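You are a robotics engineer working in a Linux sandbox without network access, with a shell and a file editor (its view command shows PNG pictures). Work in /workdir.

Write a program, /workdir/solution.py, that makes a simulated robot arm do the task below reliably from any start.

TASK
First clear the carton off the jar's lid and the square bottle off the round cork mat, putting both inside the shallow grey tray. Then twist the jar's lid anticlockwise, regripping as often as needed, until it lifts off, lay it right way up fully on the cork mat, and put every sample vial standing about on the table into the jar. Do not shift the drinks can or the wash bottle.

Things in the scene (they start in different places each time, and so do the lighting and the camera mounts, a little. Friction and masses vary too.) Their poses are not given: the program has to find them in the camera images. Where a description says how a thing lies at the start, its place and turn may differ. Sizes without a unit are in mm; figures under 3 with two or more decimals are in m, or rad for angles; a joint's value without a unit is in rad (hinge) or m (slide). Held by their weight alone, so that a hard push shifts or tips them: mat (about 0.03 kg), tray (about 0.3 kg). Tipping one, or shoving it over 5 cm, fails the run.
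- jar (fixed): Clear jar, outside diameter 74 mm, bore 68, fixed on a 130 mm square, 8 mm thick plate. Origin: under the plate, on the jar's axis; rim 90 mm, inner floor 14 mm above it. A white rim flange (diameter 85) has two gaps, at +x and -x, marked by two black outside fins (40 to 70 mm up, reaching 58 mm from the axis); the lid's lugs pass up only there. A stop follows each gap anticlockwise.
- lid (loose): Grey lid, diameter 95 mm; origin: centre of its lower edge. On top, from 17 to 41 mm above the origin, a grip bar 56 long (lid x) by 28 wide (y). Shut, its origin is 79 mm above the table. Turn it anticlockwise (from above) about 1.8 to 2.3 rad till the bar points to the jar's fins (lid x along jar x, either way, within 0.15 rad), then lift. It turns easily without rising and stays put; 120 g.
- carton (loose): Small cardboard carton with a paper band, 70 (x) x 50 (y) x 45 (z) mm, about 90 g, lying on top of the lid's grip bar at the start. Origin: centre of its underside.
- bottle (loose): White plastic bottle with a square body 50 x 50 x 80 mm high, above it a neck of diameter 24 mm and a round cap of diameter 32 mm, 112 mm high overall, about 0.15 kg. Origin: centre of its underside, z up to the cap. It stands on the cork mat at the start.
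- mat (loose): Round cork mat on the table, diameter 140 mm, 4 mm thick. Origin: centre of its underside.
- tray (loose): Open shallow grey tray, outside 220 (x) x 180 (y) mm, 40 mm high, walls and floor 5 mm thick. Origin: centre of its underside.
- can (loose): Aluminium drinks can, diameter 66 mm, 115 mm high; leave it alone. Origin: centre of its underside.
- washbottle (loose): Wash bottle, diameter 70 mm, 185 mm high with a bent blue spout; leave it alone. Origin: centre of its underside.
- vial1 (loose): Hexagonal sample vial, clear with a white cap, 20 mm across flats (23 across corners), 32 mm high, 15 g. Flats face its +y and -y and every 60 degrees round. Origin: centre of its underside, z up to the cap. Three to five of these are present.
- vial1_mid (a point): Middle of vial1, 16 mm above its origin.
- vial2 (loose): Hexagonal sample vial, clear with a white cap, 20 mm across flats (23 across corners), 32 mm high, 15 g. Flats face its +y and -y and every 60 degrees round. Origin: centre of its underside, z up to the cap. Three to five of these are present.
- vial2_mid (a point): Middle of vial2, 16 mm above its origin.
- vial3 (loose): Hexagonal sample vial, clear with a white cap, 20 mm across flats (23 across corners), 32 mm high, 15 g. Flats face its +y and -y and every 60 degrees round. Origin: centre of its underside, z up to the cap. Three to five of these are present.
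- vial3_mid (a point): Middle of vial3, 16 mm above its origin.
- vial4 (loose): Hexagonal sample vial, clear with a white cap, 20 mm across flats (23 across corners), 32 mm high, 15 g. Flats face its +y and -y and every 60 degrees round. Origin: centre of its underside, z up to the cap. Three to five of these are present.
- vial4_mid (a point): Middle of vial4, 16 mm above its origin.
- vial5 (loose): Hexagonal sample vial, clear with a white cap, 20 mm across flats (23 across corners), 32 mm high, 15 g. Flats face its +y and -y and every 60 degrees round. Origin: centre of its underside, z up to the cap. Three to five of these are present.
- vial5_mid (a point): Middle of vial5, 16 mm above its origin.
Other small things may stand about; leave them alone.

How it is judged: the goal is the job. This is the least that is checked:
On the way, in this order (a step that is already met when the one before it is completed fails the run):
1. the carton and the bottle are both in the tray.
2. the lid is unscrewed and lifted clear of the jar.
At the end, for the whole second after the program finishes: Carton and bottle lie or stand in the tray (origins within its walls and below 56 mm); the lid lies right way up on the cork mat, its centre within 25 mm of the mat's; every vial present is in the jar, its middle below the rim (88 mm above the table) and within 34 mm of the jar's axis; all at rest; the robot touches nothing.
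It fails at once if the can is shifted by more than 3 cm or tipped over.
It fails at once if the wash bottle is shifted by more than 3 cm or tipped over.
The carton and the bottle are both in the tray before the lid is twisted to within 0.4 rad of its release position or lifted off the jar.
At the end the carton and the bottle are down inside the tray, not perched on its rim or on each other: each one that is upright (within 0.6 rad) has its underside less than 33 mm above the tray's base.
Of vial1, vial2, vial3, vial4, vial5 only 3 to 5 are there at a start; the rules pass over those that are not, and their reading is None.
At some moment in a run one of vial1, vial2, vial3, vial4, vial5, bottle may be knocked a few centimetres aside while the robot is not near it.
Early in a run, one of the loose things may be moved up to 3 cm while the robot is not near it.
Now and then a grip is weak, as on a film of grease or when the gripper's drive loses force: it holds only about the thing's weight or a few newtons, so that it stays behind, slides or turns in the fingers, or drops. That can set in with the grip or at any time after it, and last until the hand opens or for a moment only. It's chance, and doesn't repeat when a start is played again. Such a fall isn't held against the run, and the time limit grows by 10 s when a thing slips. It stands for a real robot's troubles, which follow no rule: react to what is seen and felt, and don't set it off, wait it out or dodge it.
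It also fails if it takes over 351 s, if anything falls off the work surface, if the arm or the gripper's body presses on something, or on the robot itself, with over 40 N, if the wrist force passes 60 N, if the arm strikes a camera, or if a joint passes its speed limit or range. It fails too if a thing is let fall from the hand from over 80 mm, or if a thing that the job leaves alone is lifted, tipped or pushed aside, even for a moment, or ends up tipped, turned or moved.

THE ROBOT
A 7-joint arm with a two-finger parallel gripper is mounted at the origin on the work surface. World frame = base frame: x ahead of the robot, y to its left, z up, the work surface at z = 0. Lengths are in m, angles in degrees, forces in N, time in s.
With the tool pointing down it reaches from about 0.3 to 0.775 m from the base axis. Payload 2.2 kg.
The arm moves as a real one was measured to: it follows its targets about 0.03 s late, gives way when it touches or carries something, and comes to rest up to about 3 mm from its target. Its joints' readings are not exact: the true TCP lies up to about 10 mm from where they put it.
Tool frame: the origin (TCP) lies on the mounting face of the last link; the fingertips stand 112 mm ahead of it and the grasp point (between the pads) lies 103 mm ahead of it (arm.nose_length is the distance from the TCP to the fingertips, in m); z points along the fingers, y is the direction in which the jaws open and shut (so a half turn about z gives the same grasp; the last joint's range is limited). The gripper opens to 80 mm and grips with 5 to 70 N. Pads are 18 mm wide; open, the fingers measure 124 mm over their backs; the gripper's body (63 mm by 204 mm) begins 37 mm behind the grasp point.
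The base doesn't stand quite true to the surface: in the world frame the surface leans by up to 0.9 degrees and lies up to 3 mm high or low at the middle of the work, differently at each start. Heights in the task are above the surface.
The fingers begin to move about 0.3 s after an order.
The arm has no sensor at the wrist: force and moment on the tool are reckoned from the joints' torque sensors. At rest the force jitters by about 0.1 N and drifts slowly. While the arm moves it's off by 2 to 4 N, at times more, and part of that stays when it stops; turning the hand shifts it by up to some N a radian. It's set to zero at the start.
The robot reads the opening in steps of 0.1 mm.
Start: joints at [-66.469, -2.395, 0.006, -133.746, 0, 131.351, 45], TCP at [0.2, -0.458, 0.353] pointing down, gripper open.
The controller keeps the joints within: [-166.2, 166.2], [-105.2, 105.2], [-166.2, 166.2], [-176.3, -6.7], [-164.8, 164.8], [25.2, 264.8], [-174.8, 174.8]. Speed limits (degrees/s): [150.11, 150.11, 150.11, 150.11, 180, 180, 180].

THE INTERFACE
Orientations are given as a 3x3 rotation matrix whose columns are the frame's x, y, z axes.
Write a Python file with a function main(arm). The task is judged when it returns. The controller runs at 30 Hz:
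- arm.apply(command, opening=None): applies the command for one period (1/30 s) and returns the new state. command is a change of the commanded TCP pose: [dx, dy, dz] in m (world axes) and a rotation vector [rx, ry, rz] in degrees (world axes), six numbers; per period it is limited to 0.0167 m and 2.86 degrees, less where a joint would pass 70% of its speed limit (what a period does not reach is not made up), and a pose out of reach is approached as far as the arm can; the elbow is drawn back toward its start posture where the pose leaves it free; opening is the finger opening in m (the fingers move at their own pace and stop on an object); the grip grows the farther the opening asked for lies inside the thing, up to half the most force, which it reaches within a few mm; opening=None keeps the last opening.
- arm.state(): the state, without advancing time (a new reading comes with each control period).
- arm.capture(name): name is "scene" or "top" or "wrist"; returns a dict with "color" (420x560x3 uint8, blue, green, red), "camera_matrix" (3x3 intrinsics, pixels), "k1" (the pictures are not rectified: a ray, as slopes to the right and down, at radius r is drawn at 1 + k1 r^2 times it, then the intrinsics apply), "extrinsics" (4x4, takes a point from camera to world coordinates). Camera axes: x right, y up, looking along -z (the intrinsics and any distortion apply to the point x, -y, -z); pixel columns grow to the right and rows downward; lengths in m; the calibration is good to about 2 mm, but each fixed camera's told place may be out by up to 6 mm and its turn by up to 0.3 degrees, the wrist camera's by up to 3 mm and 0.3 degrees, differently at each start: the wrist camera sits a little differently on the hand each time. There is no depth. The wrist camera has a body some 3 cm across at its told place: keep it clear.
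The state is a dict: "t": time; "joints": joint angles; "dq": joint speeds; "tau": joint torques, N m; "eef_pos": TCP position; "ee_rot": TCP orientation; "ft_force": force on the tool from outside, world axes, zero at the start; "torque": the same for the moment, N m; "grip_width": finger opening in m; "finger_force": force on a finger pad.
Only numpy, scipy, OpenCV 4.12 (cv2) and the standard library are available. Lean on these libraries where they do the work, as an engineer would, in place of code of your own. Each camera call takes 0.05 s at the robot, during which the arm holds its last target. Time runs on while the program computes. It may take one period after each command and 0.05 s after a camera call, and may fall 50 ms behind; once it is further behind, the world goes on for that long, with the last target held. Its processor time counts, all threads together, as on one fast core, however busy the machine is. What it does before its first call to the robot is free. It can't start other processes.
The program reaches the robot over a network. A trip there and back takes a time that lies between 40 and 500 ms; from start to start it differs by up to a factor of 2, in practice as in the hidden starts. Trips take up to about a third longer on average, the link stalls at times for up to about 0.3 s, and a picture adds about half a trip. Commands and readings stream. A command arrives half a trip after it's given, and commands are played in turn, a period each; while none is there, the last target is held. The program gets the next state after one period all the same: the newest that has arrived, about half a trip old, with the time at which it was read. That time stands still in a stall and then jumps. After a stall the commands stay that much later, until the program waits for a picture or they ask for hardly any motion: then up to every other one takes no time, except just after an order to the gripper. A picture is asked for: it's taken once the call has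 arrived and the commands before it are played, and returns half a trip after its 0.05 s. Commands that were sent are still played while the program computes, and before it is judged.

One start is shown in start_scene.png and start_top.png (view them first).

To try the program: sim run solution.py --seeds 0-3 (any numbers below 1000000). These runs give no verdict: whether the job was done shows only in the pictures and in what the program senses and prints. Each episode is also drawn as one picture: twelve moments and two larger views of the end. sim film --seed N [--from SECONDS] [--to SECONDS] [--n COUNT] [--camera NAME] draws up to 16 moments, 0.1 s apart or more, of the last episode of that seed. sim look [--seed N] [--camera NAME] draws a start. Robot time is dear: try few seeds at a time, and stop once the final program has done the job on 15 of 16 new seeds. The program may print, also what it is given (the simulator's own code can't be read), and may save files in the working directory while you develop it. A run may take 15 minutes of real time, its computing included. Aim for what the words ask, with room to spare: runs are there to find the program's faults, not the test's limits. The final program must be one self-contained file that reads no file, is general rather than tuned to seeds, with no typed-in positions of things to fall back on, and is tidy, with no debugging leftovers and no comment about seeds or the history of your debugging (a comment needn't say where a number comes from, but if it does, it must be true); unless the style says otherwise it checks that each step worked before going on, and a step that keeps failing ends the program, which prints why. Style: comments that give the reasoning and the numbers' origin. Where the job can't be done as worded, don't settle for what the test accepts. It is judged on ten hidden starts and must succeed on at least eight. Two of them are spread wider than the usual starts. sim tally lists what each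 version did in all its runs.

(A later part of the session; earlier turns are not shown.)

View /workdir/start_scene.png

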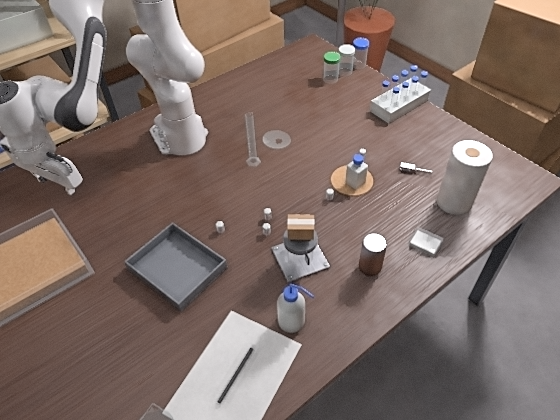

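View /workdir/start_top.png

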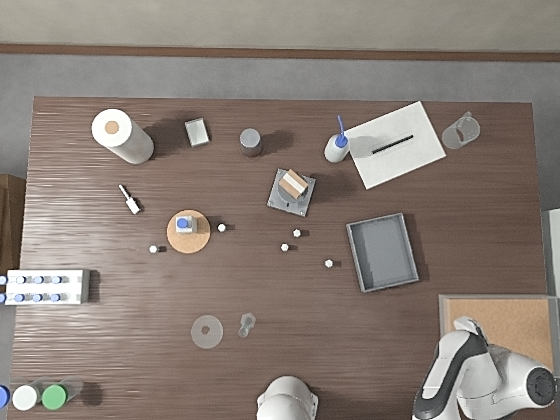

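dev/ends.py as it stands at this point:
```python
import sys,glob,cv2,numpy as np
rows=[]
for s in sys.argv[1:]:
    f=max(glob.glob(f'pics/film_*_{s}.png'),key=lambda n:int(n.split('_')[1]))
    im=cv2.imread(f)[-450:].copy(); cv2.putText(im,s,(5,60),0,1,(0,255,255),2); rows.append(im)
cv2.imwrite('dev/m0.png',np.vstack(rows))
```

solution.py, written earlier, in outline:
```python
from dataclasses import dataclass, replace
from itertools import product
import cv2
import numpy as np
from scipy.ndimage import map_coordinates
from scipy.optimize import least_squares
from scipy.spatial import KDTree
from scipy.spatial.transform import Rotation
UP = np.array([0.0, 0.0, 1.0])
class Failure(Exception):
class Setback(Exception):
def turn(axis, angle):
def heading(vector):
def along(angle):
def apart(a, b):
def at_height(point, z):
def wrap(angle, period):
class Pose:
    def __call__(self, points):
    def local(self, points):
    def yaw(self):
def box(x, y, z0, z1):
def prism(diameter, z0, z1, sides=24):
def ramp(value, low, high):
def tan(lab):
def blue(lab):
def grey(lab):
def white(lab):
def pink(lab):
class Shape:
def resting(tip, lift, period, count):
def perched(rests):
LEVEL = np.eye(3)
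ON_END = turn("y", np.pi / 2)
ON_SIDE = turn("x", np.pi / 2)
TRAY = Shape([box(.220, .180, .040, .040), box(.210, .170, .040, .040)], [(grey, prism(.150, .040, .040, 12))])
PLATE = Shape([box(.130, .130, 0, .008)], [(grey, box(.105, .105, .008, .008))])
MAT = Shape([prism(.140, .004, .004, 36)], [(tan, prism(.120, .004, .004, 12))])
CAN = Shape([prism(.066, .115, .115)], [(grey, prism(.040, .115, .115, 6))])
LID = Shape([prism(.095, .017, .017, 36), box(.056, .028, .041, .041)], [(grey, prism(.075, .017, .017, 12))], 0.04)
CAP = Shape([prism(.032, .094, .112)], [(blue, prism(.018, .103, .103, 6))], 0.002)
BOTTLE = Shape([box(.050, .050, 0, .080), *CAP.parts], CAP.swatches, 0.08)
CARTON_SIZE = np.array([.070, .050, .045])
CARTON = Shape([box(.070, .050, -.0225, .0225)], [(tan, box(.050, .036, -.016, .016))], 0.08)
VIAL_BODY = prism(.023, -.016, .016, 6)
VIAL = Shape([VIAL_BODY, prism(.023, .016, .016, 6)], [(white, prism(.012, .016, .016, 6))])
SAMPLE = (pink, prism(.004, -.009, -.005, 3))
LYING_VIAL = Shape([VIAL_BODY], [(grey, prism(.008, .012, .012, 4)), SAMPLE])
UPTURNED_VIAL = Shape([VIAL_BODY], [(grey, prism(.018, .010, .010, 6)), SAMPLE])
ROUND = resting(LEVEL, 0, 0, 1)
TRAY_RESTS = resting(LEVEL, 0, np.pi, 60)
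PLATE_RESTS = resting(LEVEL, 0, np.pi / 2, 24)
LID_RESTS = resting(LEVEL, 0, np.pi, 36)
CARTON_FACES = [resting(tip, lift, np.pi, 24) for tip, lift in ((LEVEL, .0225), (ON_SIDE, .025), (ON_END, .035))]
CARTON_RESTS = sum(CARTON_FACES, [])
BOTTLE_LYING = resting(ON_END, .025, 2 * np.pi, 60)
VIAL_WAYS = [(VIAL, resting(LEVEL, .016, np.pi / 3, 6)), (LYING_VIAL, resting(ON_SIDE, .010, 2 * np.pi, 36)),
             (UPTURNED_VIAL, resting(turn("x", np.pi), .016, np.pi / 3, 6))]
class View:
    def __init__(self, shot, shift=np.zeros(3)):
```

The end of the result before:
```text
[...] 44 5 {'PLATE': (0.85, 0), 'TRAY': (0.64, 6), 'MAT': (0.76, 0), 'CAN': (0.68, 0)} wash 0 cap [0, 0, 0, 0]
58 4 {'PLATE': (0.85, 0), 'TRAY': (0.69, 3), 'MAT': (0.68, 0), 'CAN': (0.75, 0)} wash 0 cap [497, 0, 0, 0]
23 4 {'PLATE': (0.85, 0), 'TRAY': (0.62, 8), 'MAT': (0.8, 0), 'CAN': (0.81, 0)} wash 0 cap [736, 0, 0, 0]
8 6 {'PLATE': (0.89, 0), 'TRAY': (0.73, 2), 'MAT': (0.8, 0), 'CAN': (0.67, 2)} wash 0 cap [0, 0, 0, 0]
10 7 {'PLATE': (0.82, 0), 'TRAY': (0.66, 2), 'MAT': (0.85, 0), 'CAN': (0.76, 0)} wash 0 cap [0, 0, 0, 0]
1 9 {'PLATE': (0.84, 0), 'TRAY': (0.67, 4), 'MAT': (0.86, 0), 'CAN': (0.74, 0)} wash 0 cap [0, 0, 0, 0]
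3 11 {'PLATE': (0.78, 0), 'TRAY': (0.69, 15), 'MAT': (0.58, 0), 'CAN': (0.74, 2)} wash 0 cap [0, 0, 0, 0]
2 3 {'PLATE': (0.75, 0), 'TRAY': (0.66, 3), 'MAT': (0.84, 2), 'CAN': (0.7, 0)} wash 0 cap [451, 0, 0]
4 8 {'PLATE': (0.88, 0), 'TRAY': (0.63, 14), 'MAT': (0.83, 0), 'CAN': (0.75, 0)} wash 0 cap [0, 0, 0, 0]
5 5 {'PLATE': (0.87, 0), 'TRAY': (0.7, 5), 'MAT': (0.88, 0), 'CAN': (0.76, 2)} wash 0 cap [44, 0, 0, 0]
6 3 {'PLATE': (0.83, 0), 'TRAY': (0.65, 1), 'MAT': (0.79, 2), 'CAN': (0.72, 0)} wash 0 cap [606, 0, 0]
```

```bash
cd /workdir && python3 -c "import solution" && awk 'length>120' solution.py; grep -c fit_from solution.py; md5sum solution.py; sim tally | tail -2; sim run solution.py --seeds 224-227 2>&1 | tee -a dev/final4.log; python3 dev/ends.py 224 225 226 227; sim tally | tail -1
```

View /workdir/dev/m0.png

```text
2
d0096dd8a0c2548a10e25821ba14a05f  solution.py
version 13, solution.py: 8 runs, on seeds 216-223; peak wrist force 15 N, highest fall 42 mm, largest shift of a thing to be left alone 0 mm
The program as it stands hasn't run.
seed 224: ran (171.71 s, 4.03 s of it while the program computed)
  peaks (forces smoothed over 0.04 s; joint_speed as a share of its limit): {'wrist_N': 11.51, 'joint_speed': 0.44}
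  printed:
     13.0 s  jar at [0.694 0.043 0.005]; wrist camera off by [-1.3 -2.9  0.1] mm, top camera by [8.2 2.4 5. ] mm
     31.9 s  carton is in the tray
     42.5 s  bottle: the grip is weak
     71.0 s  bottle is in the tray
     72.2 s  carton is in the tray
     93.4 s  lid turned by 1.80 rad
     96.1 s  lid is lifted
    103.3 s  lid is on the mat, 3 mm off its middle
    110.3 s  3 vials to fetch
    125.8 s  vial 1 is in the jar
    150.9 s  vial 2 is in the jar
    163.6 s  vial 3 is in the jar
    169.4 s  done
seed 225: ran (150.25 s, 3.4 s of it while the program computed)
  peaks (forces smoothed over 0.04 s; joint_speed as a share of its limit): {'wrist_N': 11.04, 'joint_speed': 0.46}
  printed:
     12.8 s  jar at [ 0.558 -0.071  0.005]; wrist camera off by [-1.4 -2.2  0.4] mm, top camera by [ 2.1 -2.1  4.9] mm
     29.7 s  carton is in the tray
     51.4 s  bottle is in the tray
     52.8 s  carton is in the tray
     76.2 s  lid turned by 1.90 rad
     79.0 s  lid is lifted
     87.1 s  lid is on the mat, 4 mm off its middle
     93.2 s  3 vials to fetch
    112.7 s  vial 1 is in the jar
    125.7 s  vial 2 is in the jar
    142.2 s  vial 3 is in the jar
    147.5 s  done
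seed 226: ran (196.11 s, 4.82 s of it while the program computed)
  peaks (forces smoothed over 0.04 s; joint_speed as a share of its limit): {'wrist_N': 15.19, 'joint_speed': 0.48}
  printed:
     13.8 s  jar at [0.665 0.05  0.005]; wrist camera off by [-0.2 -3.2  0. ] mm, top camera by [-4.2  7.5  5.1] mm
     25.1 s  carton: it slipped from the fingers
     52.9 s  carton is in the tray
     75.1 s  bottle is in the tray
     76.6 s  carton is in the tray
    100.9 s  lid turned by 1.98 rad
    111.5 s  lid turned by 0.22 rad
    114.3 s  lid is lifted
    121.6 s  lid is on the mat, 2 mm off its middle
    127.9 s  4 vials to fetch
    148.3 s  vial 1 is in the jar
    161.7 s  vial 2 is in the jar
    175.0 s  vial 3 is in the jar
    188.0 s  vial 4 is in the jar
    193.3 s  done
seed 227: ran (154.28 s, 3.62 s of it while the program computed)
  peaks (forces smoothed over 0.04 s; joint_speed as a share of its limit): {'wrist_N': 15.53, 'joint_speed': 0.45}
  printed:
     12.5 s  jar at [0.632 0.102 0.007]; wrist camera off by [-1.  -2.5  0.8] mm, top camera by [8.9 2.9 6.8] mm
     32.0 s  carton is in the tray
     51.1 s  bottle is in the tray
     52.5 s  carton is in the tray
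     74.4 s  lid turned by 1.82 rad
     76.3 s  lid is lifted
     82.6 s  lid is on the mat, 3 mm off its middle
     89.3 s  4 vials to fetch
    107.5 s  vial 1 is in the jar
    119.5 s  vial 2 is in the jar
    132.3 s  vial 3 is in the jar
    146.3 s  vial 4 is in the jar
    151.8 s  done
seed 224 drawn, picture: /workdir/pics/film_64_224.png
seed 225 drawn, picture: /workdir/pics/film_64_225.png
seed 226 drawn, picture: /workdir/pics/film_64_226.png
seed 227 drawn, picture: /workdir/pics/film_64_227.png
4 run
version 14, solution.py as it stands: 4 runs, on seeds 224-227; peak wrist force 16 N, highest fall 43 mm, largest shift of a thing to be left alone 0 mm
```

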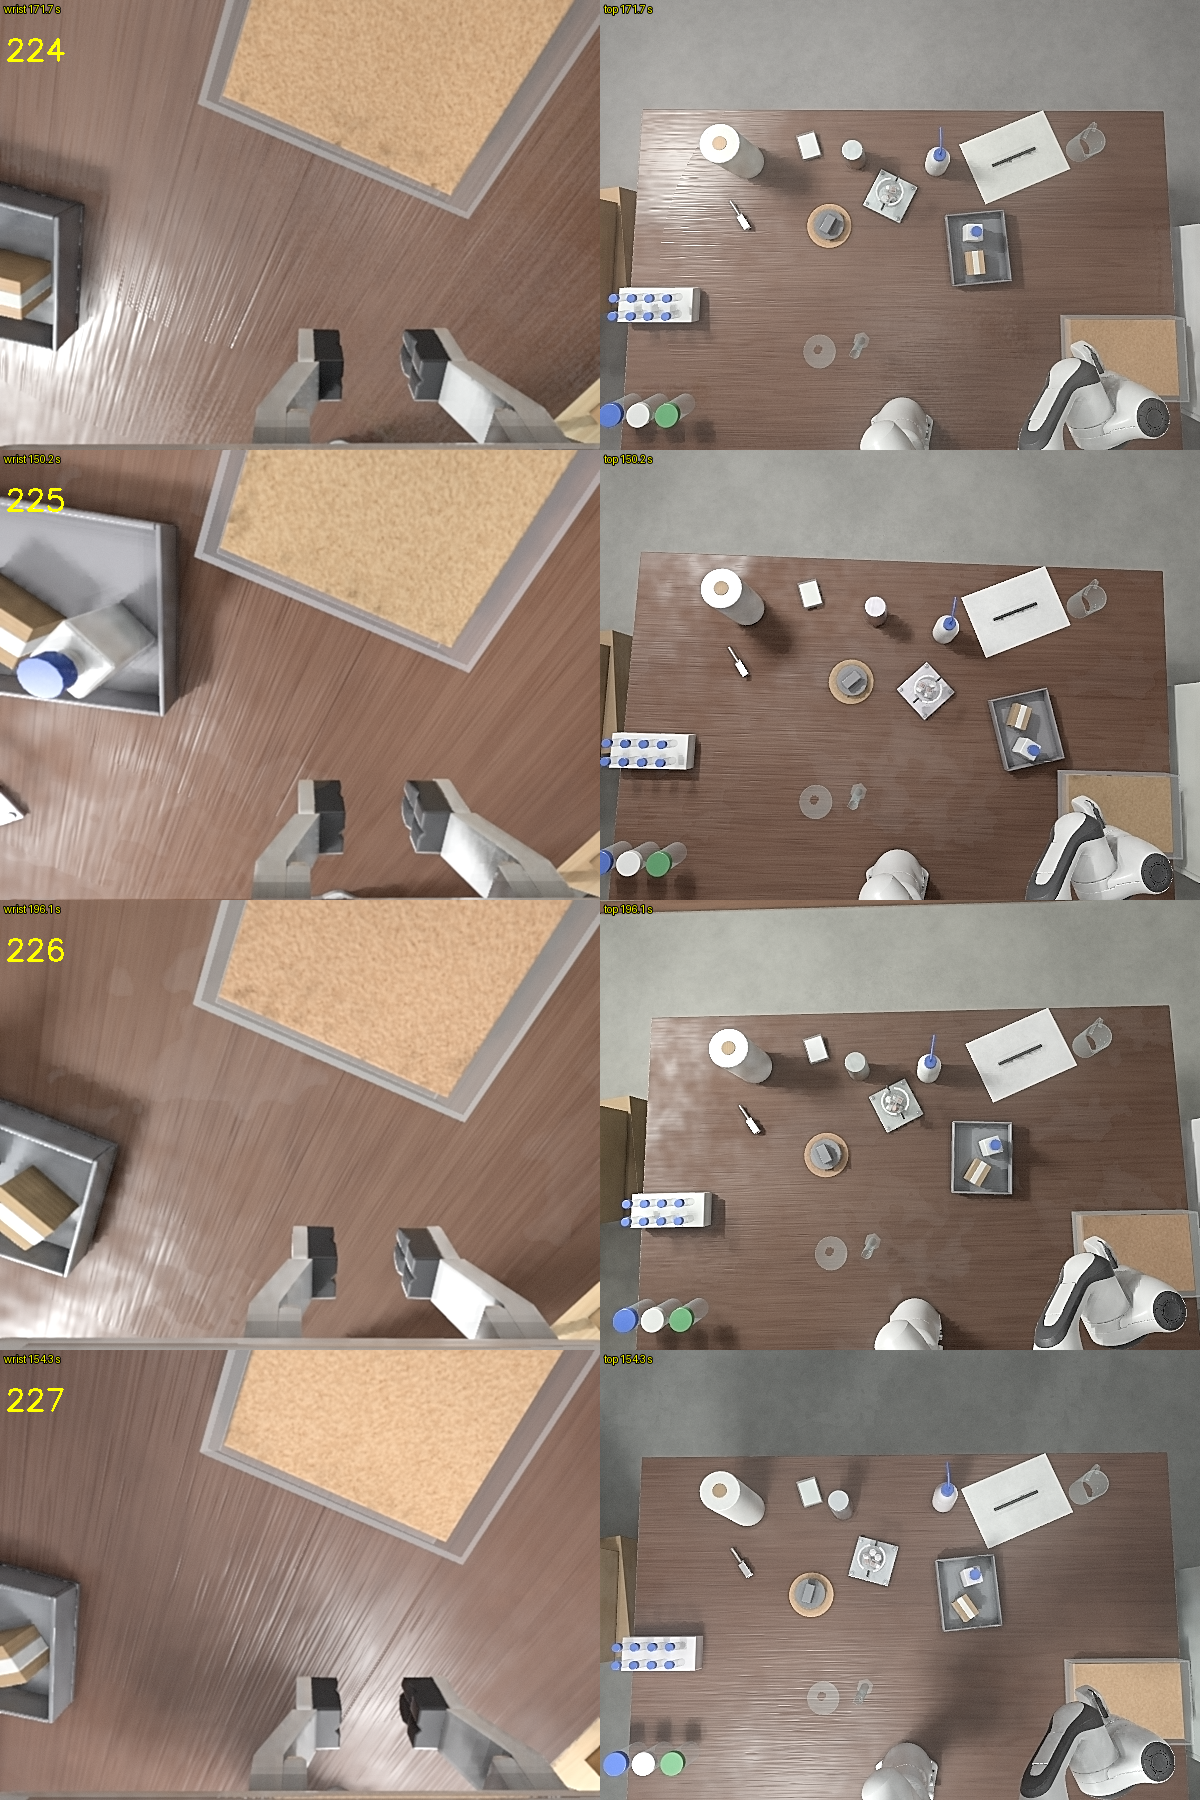

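```bash
cd /workdir && sim run solution.py --seeds 228-231 2>&1 | tee -a dev/final4.log; python3 dev/ends.py 228 229 230 231; sim tally | tail -1
```

View /workdir/dev/m0.png

```text
seed 228: ran (171.05 s, 3.86 s of it while the program computed)
  peaks (forces smoothed over 0.04 s; joint_speed as a share of its limit): {'wrist_N': 14.91, 'joint_speed': 0.46}
  printed:
     10.4 s  jar at [ 0.517 -0.12   0.004]; wrist camera off by [ 2.  -0.3  1. ] mm, top camera by [7.3 2.3 4.1] mm
     28.7 s  carton is in the tray
     47.8 s  bottle is in the tray
     49.2 s  carton is in the tray
     70.5 s  lid turned by 1.81 rad
     72.3 s  lid is lifted
     80.9 s  lid is on the mat, 6 mm off its middle
     87.6 s  5 vials to fetch
    111.9 s  vial 1 is in the jar
    128.9 s  vial 2 is in the jar
    141.7 s  vial 3 is in the jar
    152.6 s  vial 4 is in the jar
    164.3 s  vial 5 is in the jar
    168.5 s  done
seed 229: ran (139.09 s, 3.29 s of it while the program computed)
  peaks (forces smoothed over 0.04 s; joint_speed as a share of its limit): {'wrist_N': 13.6, 'joint_speed': 0.45}
  printed:
     13.6 s  jar at [0.694 0.084 0.006]; wrist camera off by [-2.1 -3.   0.4] mm, top camera by [ 5.2 -1.2  6.1] mm
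     31.9 s  carton is in the tray
     49.4 s  bottle is in the tray
     51.0 s  carton is in the tray
     76.2 s  lid turned by 2.11 rad
     78.6 s  lid is lifted
     86.0 s  lid is on the mat, 2 mm off its middle
     91.4 s  3 vials to fetch
    107.3 s  vial 1 is in the jar
    119.5 s  vial 2 is in the jar
    131.2 s  vial 3 is in the jar
    136.5 s  done
seed 230: ran (174.47 s, 3.92 s of it while the program computed)
  peaks (forces smoothed over 0.04 s; joint_speed as a share of its limit): {'wrist_N': 11.07, 'joint_speed': 0.42}
  printed:
     13.0 s  jar at [ 0.616 -0.104  0.003]; wrist camera off by [ 1.2 -2.9 -0.3] mm, top camera by [ 4.7 -0.9  3.4] mm
     33.7 s  carton is in the tray
     57.4 s  bottle is in the tray
     58.8 s  carton is in the tray
     82.6 s  lid turned by 1.83 rad
     85.7 s  lid is lifted
     93.4 s  lid is on the mat, 4 mm off its middle
     99.6 s  3 vials to fetch
    120.0 s  vial 1 is in the jar
    127.8 s  vial: it slipped from the fingers
    150.6 s  vial 2 is in the jar
    167.0 s  vial 3 is in the jar
    171.7 s  done
seed 231: ran (186.76 s, 4.74 s of it while the program computed)
  peaks (forces smoothed over 0.04 s; joint_speed as a share of its limit): {'wrist_N': 12.68, 'joint_speed': 0.5}
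  printed:
     12.8 s  jar at [ 0.587 -0.062  0.007]; wrist camera off by [ 0.5 -1.7  1.1] mm, top camera by [-3.3  5.1  6.7] mm
     30.2 s  carton is in the tray
     50.2 s  bottle is in the tray
     51.5 s  carton is in the tray
     75.0 s  lid turned by 2.19 rad
     76.8 s  lid: it slipped from the fingers
     96.2 s  lid turned by -0.01 rad
     97.9 s  lid is lifted
    106.2 s  lid is on the mat, 7 mm off its middle
    112.2 s  4 vials to fetch
    131.6 s  vial 1 is in the jar
    146.0 s  vial 2 is in the jar
    163.2 s  vial 3 is in the jar
    174.3 s  vial 4 is in the jar
    184.4 s  done
seed 228 drawn, picture: /workdir/pics/film_68_228.png
seed 229 drawn, picture: /workdir/pics/film_68_229.png
seed 230 drawn, picture: /workdir/pics/film_68_230.png
seed 231 drawn, picture: /workdir/pics/film_68_231.png
4 run
version 14, solution.py as it stands: 8 runs, on seeds 224-231; peak wrist force 16 N, highest fall 45 mm, largest shift of a thing to be left alone 0 mm
```

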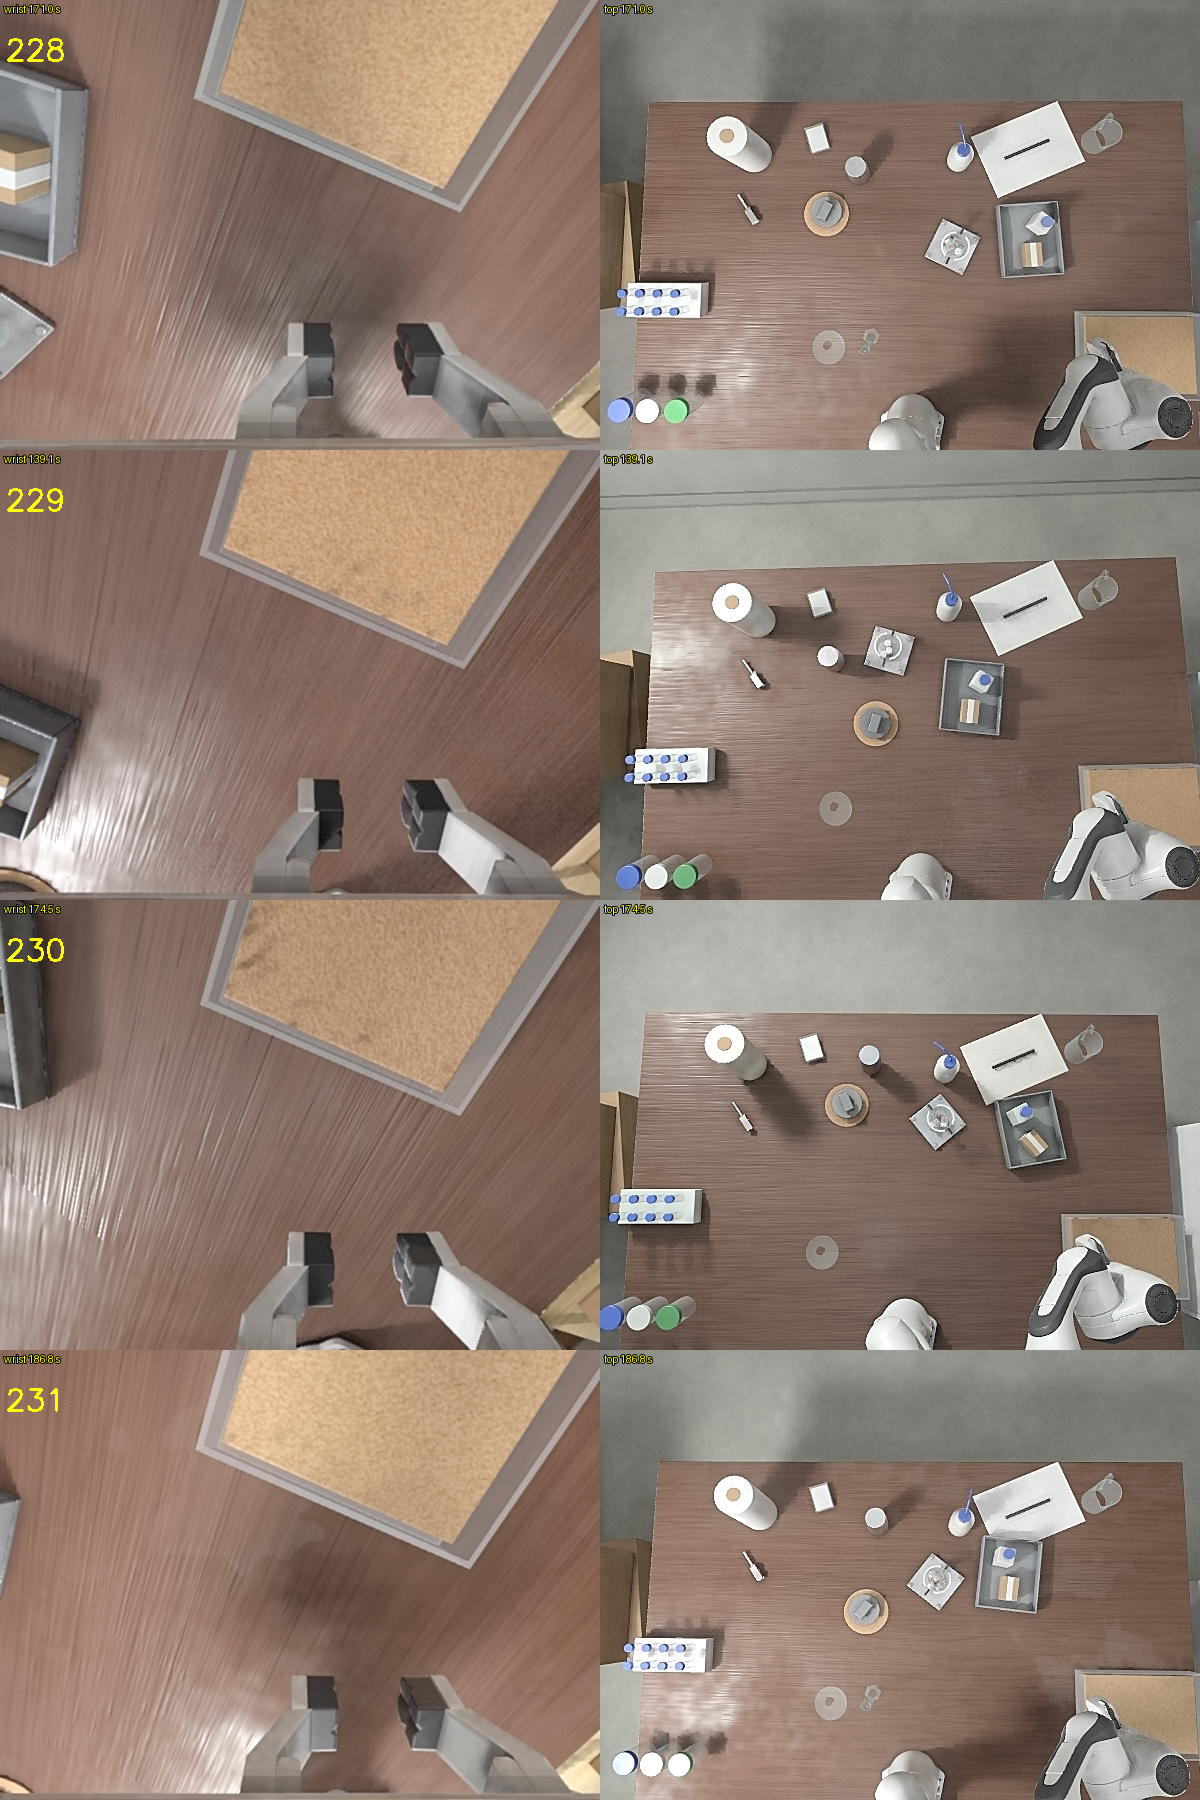

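```bash
cd /workdir && sim run solution.py --seeds 232-235 2>&1 | tee -a dev/final4.log; python3 dev/ends.py 232 233 234 235; sim tally | tail -1
```

View /workdir/dev/m0.png

```text
seed 232: ran (194.3 s, 3.94 s of it while the program computed)
  peaks (forces smoothed over 0.04 s; joint_speed as a share of its limit): {'wrist_N': 13.43, 'joint_speed': 0.42}
  printed:
     11.1 s  jar at [0.509 0.028 0.004]; wrist camera off by [-2.1 -1.7  0.4] mm, top camera by [9.8 2.8 4.4] mm
     30.9 s  carton is in the tray
     42.0 s  bottle: the grip is weak
     71.0 s  bottle is in the tray
     72.4 s  carton is in the tray
     93.8 s  lid turned by 2.10 rad
     96.6 s  lid is lifted
    103.8 s  lid is on the mat, 5 mm off its middle
    111.0 s  5 vials to fetch
    132.8 s  vial 1 is in the jar
    146.8 s  vial 2 is in the jar
    160.9 s  vial 3 is in the jar
    174.2 s  vial 4 is in the jar
    186.6 s  vial 5 is in the jar
    191.7 s  done
seed 233: ran (137.72 s, 3.52 s of it while the program computed)
  peaks (forces smoothed over 0.04 s; joint_speed as a share of its limit): {'wrist_N': 12.35, 'joint_speed': 0.43}
  printed:
     10.5 s  jar at [0.485 0.049 0.003]; wrist camera off by [ 0.1 -2.7 -0.4] mm, top camera by [ 5.8 -0.7  2.8] mm
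     29.8 s  carton is in the tray
     48.7 s  bottle is in the tray
     50.0 s  carton is in the tray
     70.6 s  lid turned by 2.09 rad
     72.7 s  lid is lifted
     79.9 s  lid is on the mat, 6 mm off its middle
     86.8 s  3 vials to fetch
    107.0 s  vial 1 is in the jar
    118.2 s  vial 2 is in the jar
    130.4 s  vial 3 is in the jar
    135.1 s  done
seed 234: ran (151.22 s, 3.42 s of it while the program computed)
  peaks (forces smoothed over 0.04 s; joint_speed as a share of its limit): {'wrist_N': 12.68, 'joint_speed': 0.48}
  printed:
     13.2 s  jar at [0.618 0.086 0.005]; wrist camera off by [-1.5 -0.7  1.1] mm, top camera by [1.3 7.5 5.1] mm
     32.6 s  carton is in the tray
     51.9 s  bottle is in the tray
     53.5 s  carton is in the tray
     79.3 s  lid turned by 2.16 rad
     81.6 s  lid is lifted
     88.8 s  lid is on the mat, 4 mm off its middle
     96.0 s  3 vials to fetch
    119.2 s  vial 1 is in the jar
    132.4 s  vial 2 is in the jar
    143.5 s  vial 3 is in the jar
    148.7 s  done
seed 235: ran (178.42 s, 3.87 s of it while the program computed)
  peaks (forces smoothed over 0.04 s; joint_speed as a share of its limit): {'wrist_N': 11.43, 'joint_speed': 0.49}
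  printed:
     13.6 s  jar at [ 0.708 -0.03   0.007]; wrist camera off by [ 2.  -2.5  0.8] mm, top camera by [-2.2  0.5  6.6] mm
     36.1 s  carton is in the tray
     59.9 s  bottle is in the tray
     61.3 s  carton is in the tray
     85.0 s  lid turned by 1.55 rad
     96.7 s  lid turned by 0.53 rad
     99.7 s  lid is lifted
    107.9 s  lid is on the mat, 1 mm off its middle
    114.2 s  4 vials to fetch
    133.0 s  vial 1 is in the jar
    145.5 s  vial 2 is in the jar
    157.8 s  vial 3 is in the jar
    170.5 s  vial 4 is in the jar
    175.7 s  done
seed 232 drawn, picture: /workdir/pics/film_72_232.png
seed 233 drawn, picture: /workdir/pics/film_72_233.png
seed 234 drawn, picture: /workdir/pics/film_72_234.png
seed 235 drawn, picture: /workdir/pics/film_72_235.png
4 run
version 14, solution.py as it stands: 12 runs, on seeds 224-235; peak wrist force 16 N, highest fall 45 mm, largest shift of a thing to be left alone 0 mm
```

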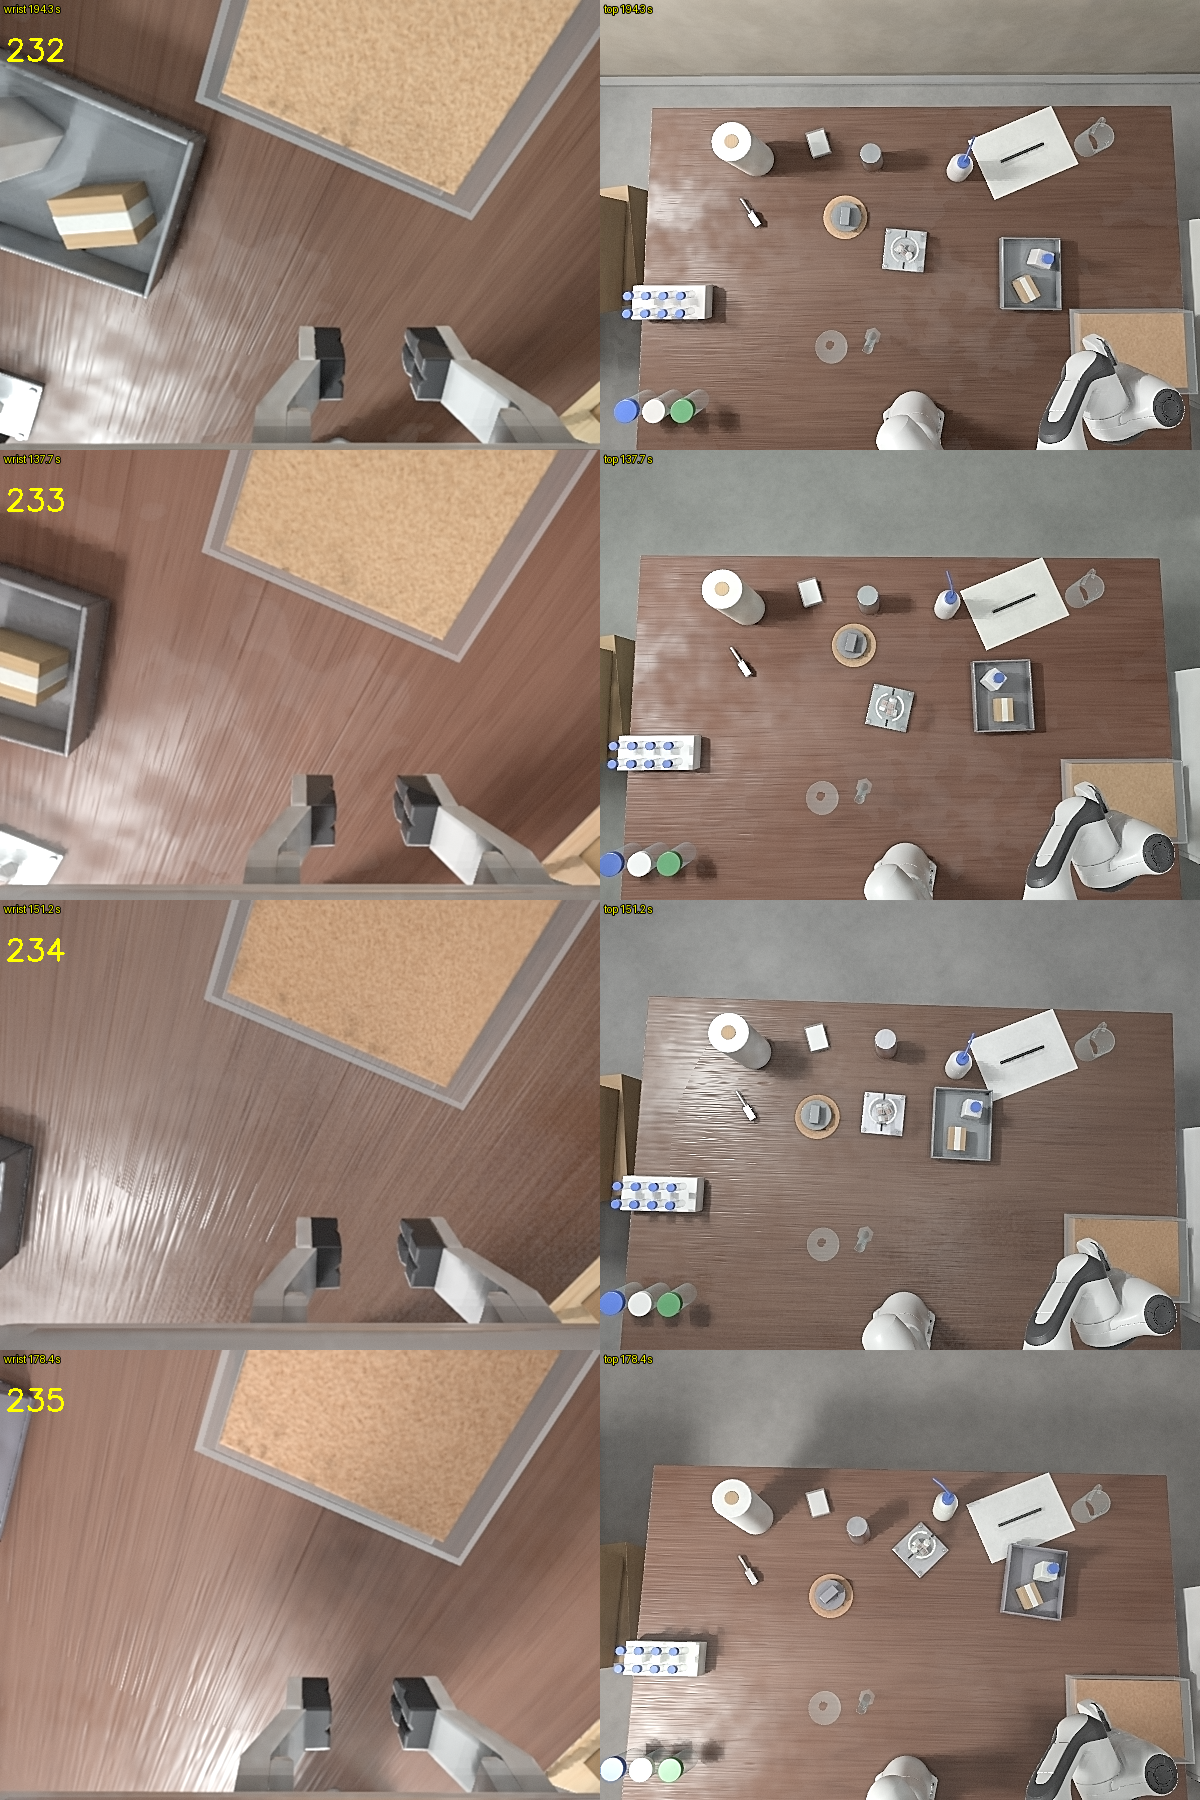

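```bash
cd /workdir && sim run solution.py --seeds 236-239 2>&1 | tee -a dev/final4.log; python3 dev/ends.py 236 237 238 239; sim tally; md5sum solution.py; grep -nE "seed|debug|TODO|open\(" solution.py; grep -E "slipped|weak|touched|giving|knocked|not found" dev/final4.log
```

View /workdir/dev/m0.png

```text
seed 236: ran (190.3 s, 4.3 s of it while the program computed)
  peaks (forces smoothed over 0.04 s; joint_speed as a share of its limit): {'wrist_N': 12.14, 'joint_speed': 0.47}
  printed:
     13.6 s  jar at [0.674 0.07  0.008]; wrist camera off by [-1.2 -3.9  0.6] mm, top camera by [0.1 5.8 8.2] mm
     32.2 s  carton is in the tray
     51.5 s  bottle is in the tray
     52.8 s  carton is in the tray
     74.2 s  lid turned by 2.00 rad
     76.6 s  lid is lifted
     82.9 s  lid is on the mat, 2 mm off its middle
     88.0 s  5 vials to fetch
     99.7 s  vial: the grip is weak
    127.2 s  vial 1 is in the jar
    139.8 s  vial 2 is in the jar
    152.3 s  vial 3 is in the jar
    164.6 s  vial 4 is in the jar
    180.6 s  vial 5 is in the jar
    187.8 s  done
seed 237: ran (165.85 s, 3.93 s of it while the program computed)
  peaks (forces smoothed over 0.04 s; joint_speed as a share of its limit): {'wrist_N': 12.17, 'joint_speed': 0.46}
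  printed:
     12.3 s  jar at [0.616 0.033 0.005]; wrist camera off by [-0.1 -3.4 -0.1] mm, top camera by [ 5.1 -4.4  4.7] mm
     31.0 s  carton is in the tray
     53.2 s  bottle is in the tray
     54.3 s  carton is in the tray
     75.0 s  lid turned by 0.61 rad
     88.2 s  lid turned by 1.38 rad
    100.8 s  lid turned by 0.15 rad
    103.3 s  lid is lifted
    110.1 s  lid is on the mat, 4 mm off its middle
    116.1 s  3 vials to fetch
    132.6 s  vial 1 is in the jar
    145.0 s  vial 2 is in the jar
    158.3 s  vial 3 is in the jar
    163.4 s  done
seed 238: ran (161.47 s, 3.34 s of it while the program computed)
  peaks (forces smoothed over 0.04 s; joint_speed as a share of its limit): {'wrist_N': 12.64, 'joint_speed': 0.5}
  printed:
     13.3 s  jar at [0.623 0.019 0.004]; wrist camera off by [-0.4 -2.4  0.1] mm, top camera by [12.8  1.   4.1] mm
     36.5 s  carton is in the tray
     58.3 s  bottle is in the tray
     59.8 s  carton is in the tray
     83.8 s  lid turned by 2.10 rad
     86.6 s  lid is lifted
     94.6 s  lid is on the mat, 4 mm off its middle
    101.6 s  3 vials to fetch
    123.3 s  vial 1 is in the jar
    136.1 s  vial 2 is in the jar
    152.1 s  vial 3 is in the jar
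    158.8 s  done
seed 239: ran (180.77 s, 4.17 s of it while the program computed)
  peaks (forces smoothed over 0.04 s; joint_speed as a share of its limit): {'wrist_N': 13.8, 'joint_speed': 0.47}
  printed:
     11.3 s  jar at [0.512 0.003 0.006]; wrist camera off by [-0.  -3.2  0.2] mm, top camera by [-0.7  7.5  5.5] mm
     30.4 s  carton is in the tray
     49.1 s  bottle is in the tray
     50.4 s  carton is in the tray
     70.8 s  lid turned by 2.21 rad
     73.4 s  lid is lifted
     80.9 s  lid is on the mat, 4 mm off its middle
     88.5 s  5 vials to fetch
    106.7 s  vial 1 is in the jar
    118.9 s  vial 2 is in the jar
    125.6 s  vial: it slipped from the fingers
    149.2 s  vial 3 is in the jar
    159.4 s  vial 4 is in the jar
    173.9 s  vial 5 is in the jar
    178.3 s  done
seed 236 drawn, picture: /workdir/pics/film_76_236.png
seed 237 drawn, picture: /workdir/pics/film_76_237.png
seed 238 drawn, picture: /workdir/pics/film_76_238.png
seed 239 drawn, picture: /workdir/pics/film_76_239.png
4 run
versions 1-2: 17 runs
version 3, dev/probe1.py: 1 runs, on seeds 2; peak wrist force 23 N, highest fall 0 mm, largest shift of a thing to be left alone 0 mm
version 4, dev/probe2.py: 1 runs, on seeds 2; peak wrist force 9 N, highest fall 8 mm, largest shift of a thing to be left alone 0 mm
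version 5, dev/harness.py: 4 runs, on seeds 2,5-7; peak wrist force 14 N, highest fall 41 mm, largest shift of a thing to be left alone 0 mm
version 6, dev/dropA.py: 2 runs, on seeds 0-1; peak wrist force 12 N, highest fall 92 mm, largest shift of a thing to be left alone 0 mm
version 7, dev/dropB.py: 2 runs, on seeds 3-4; peak wrist force 42 N, highest fall 81 mm, largest shift of a thing to be left alone 0 mm
version 8, dev/harness.py: 6 runs, on seeds 23,44,58,106,208,221; peak wrist force 14 N, highest fall 45 mm, largest shift of a thing to be left alone 0 mm
version 9, dev/dropC.py: 2 runs, on seeds 8,10; peak wrist force 15 N, highest fall 73 mm, largest shift of a thing to be left alone 0 mm
version 10, dev/lean.py: 1 runs, on seeds 11; peak wrist force 12 N, highest fall 0 mm, largest shift of a thing to be left alone 0 mm
version 11, solution.py: 12 runs, on seeds 200-211; peak wrist force 24 N, highest fall 45 mm, largest shift of a thing to be left alone 181 mm
version 12, solution.py: 4 runs, on seeds 212-215; peak wrist force 14 N, highest fall 42 mm, largest shift of a thing to be left alone 0 mm
version 13, solution.py: 8 runs, on seeds 216-223; peak wrist force 15 N, highest fall 42 mm, largest shift of a thing to be left alone 0 mm
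version 14, solution.py as it stands: 16 runs, on seeds 224-239; peak wrist force 16 N, highest fall 45 mm, largest shift of a thing to be left alone 0 mm
d0096dd8a0c2548a10e25821ba14a05f  solution.py
594:    def open(self, opening):
1034:        self.hand.open(opening)
1067:        if not self.hand.open(self.hand.state["grip_width"] + room):
1359:        def in_the_open(points):
     42.5 s  bottle: the grip is weak
     25.1 s  carton: it slipped from the fingers
    127.8 s  vial: it slipped from the fingers
     76.8 s  lid: it slipped from the fingers
     42.0 s  bottle: the grip is weak
     99.7 s  vial: the grip is weak
    125.6 s  vial: it slipped from the fingers
```

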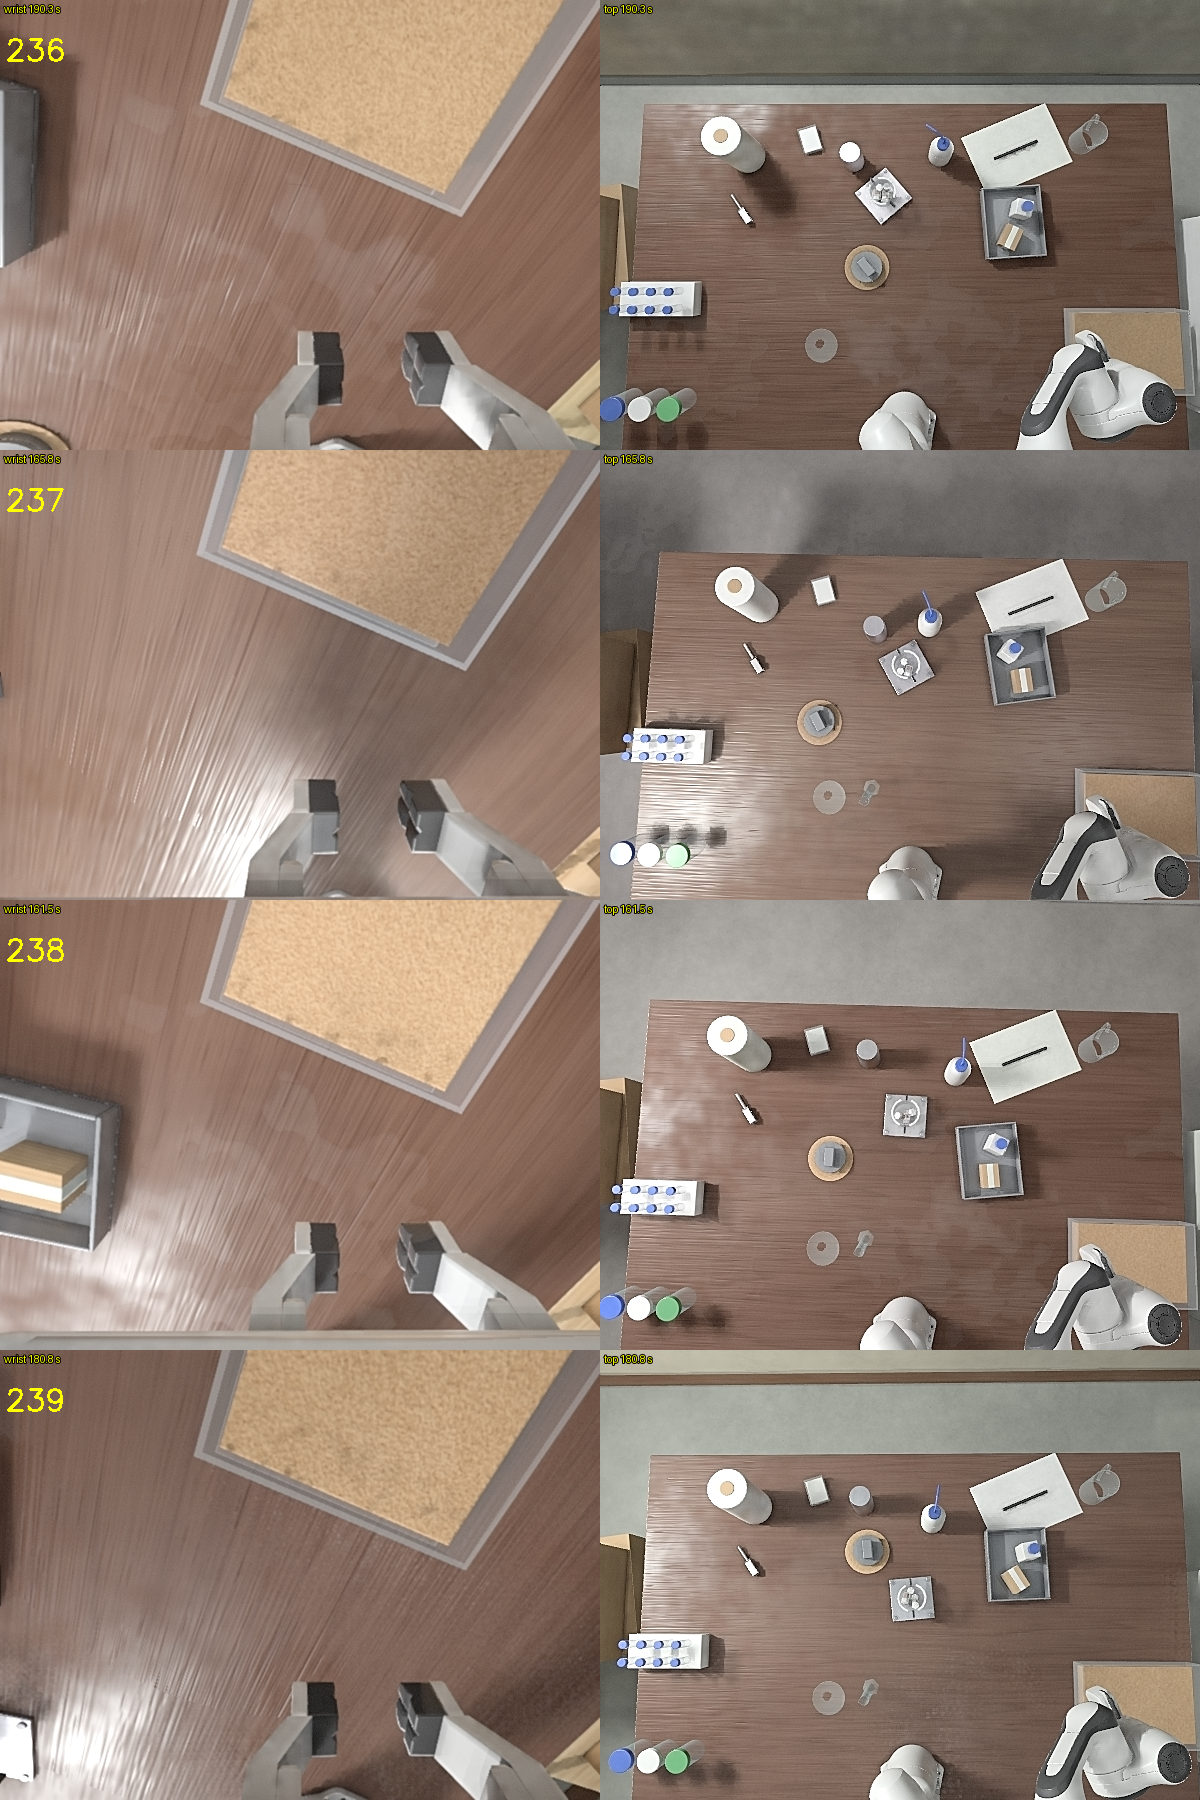

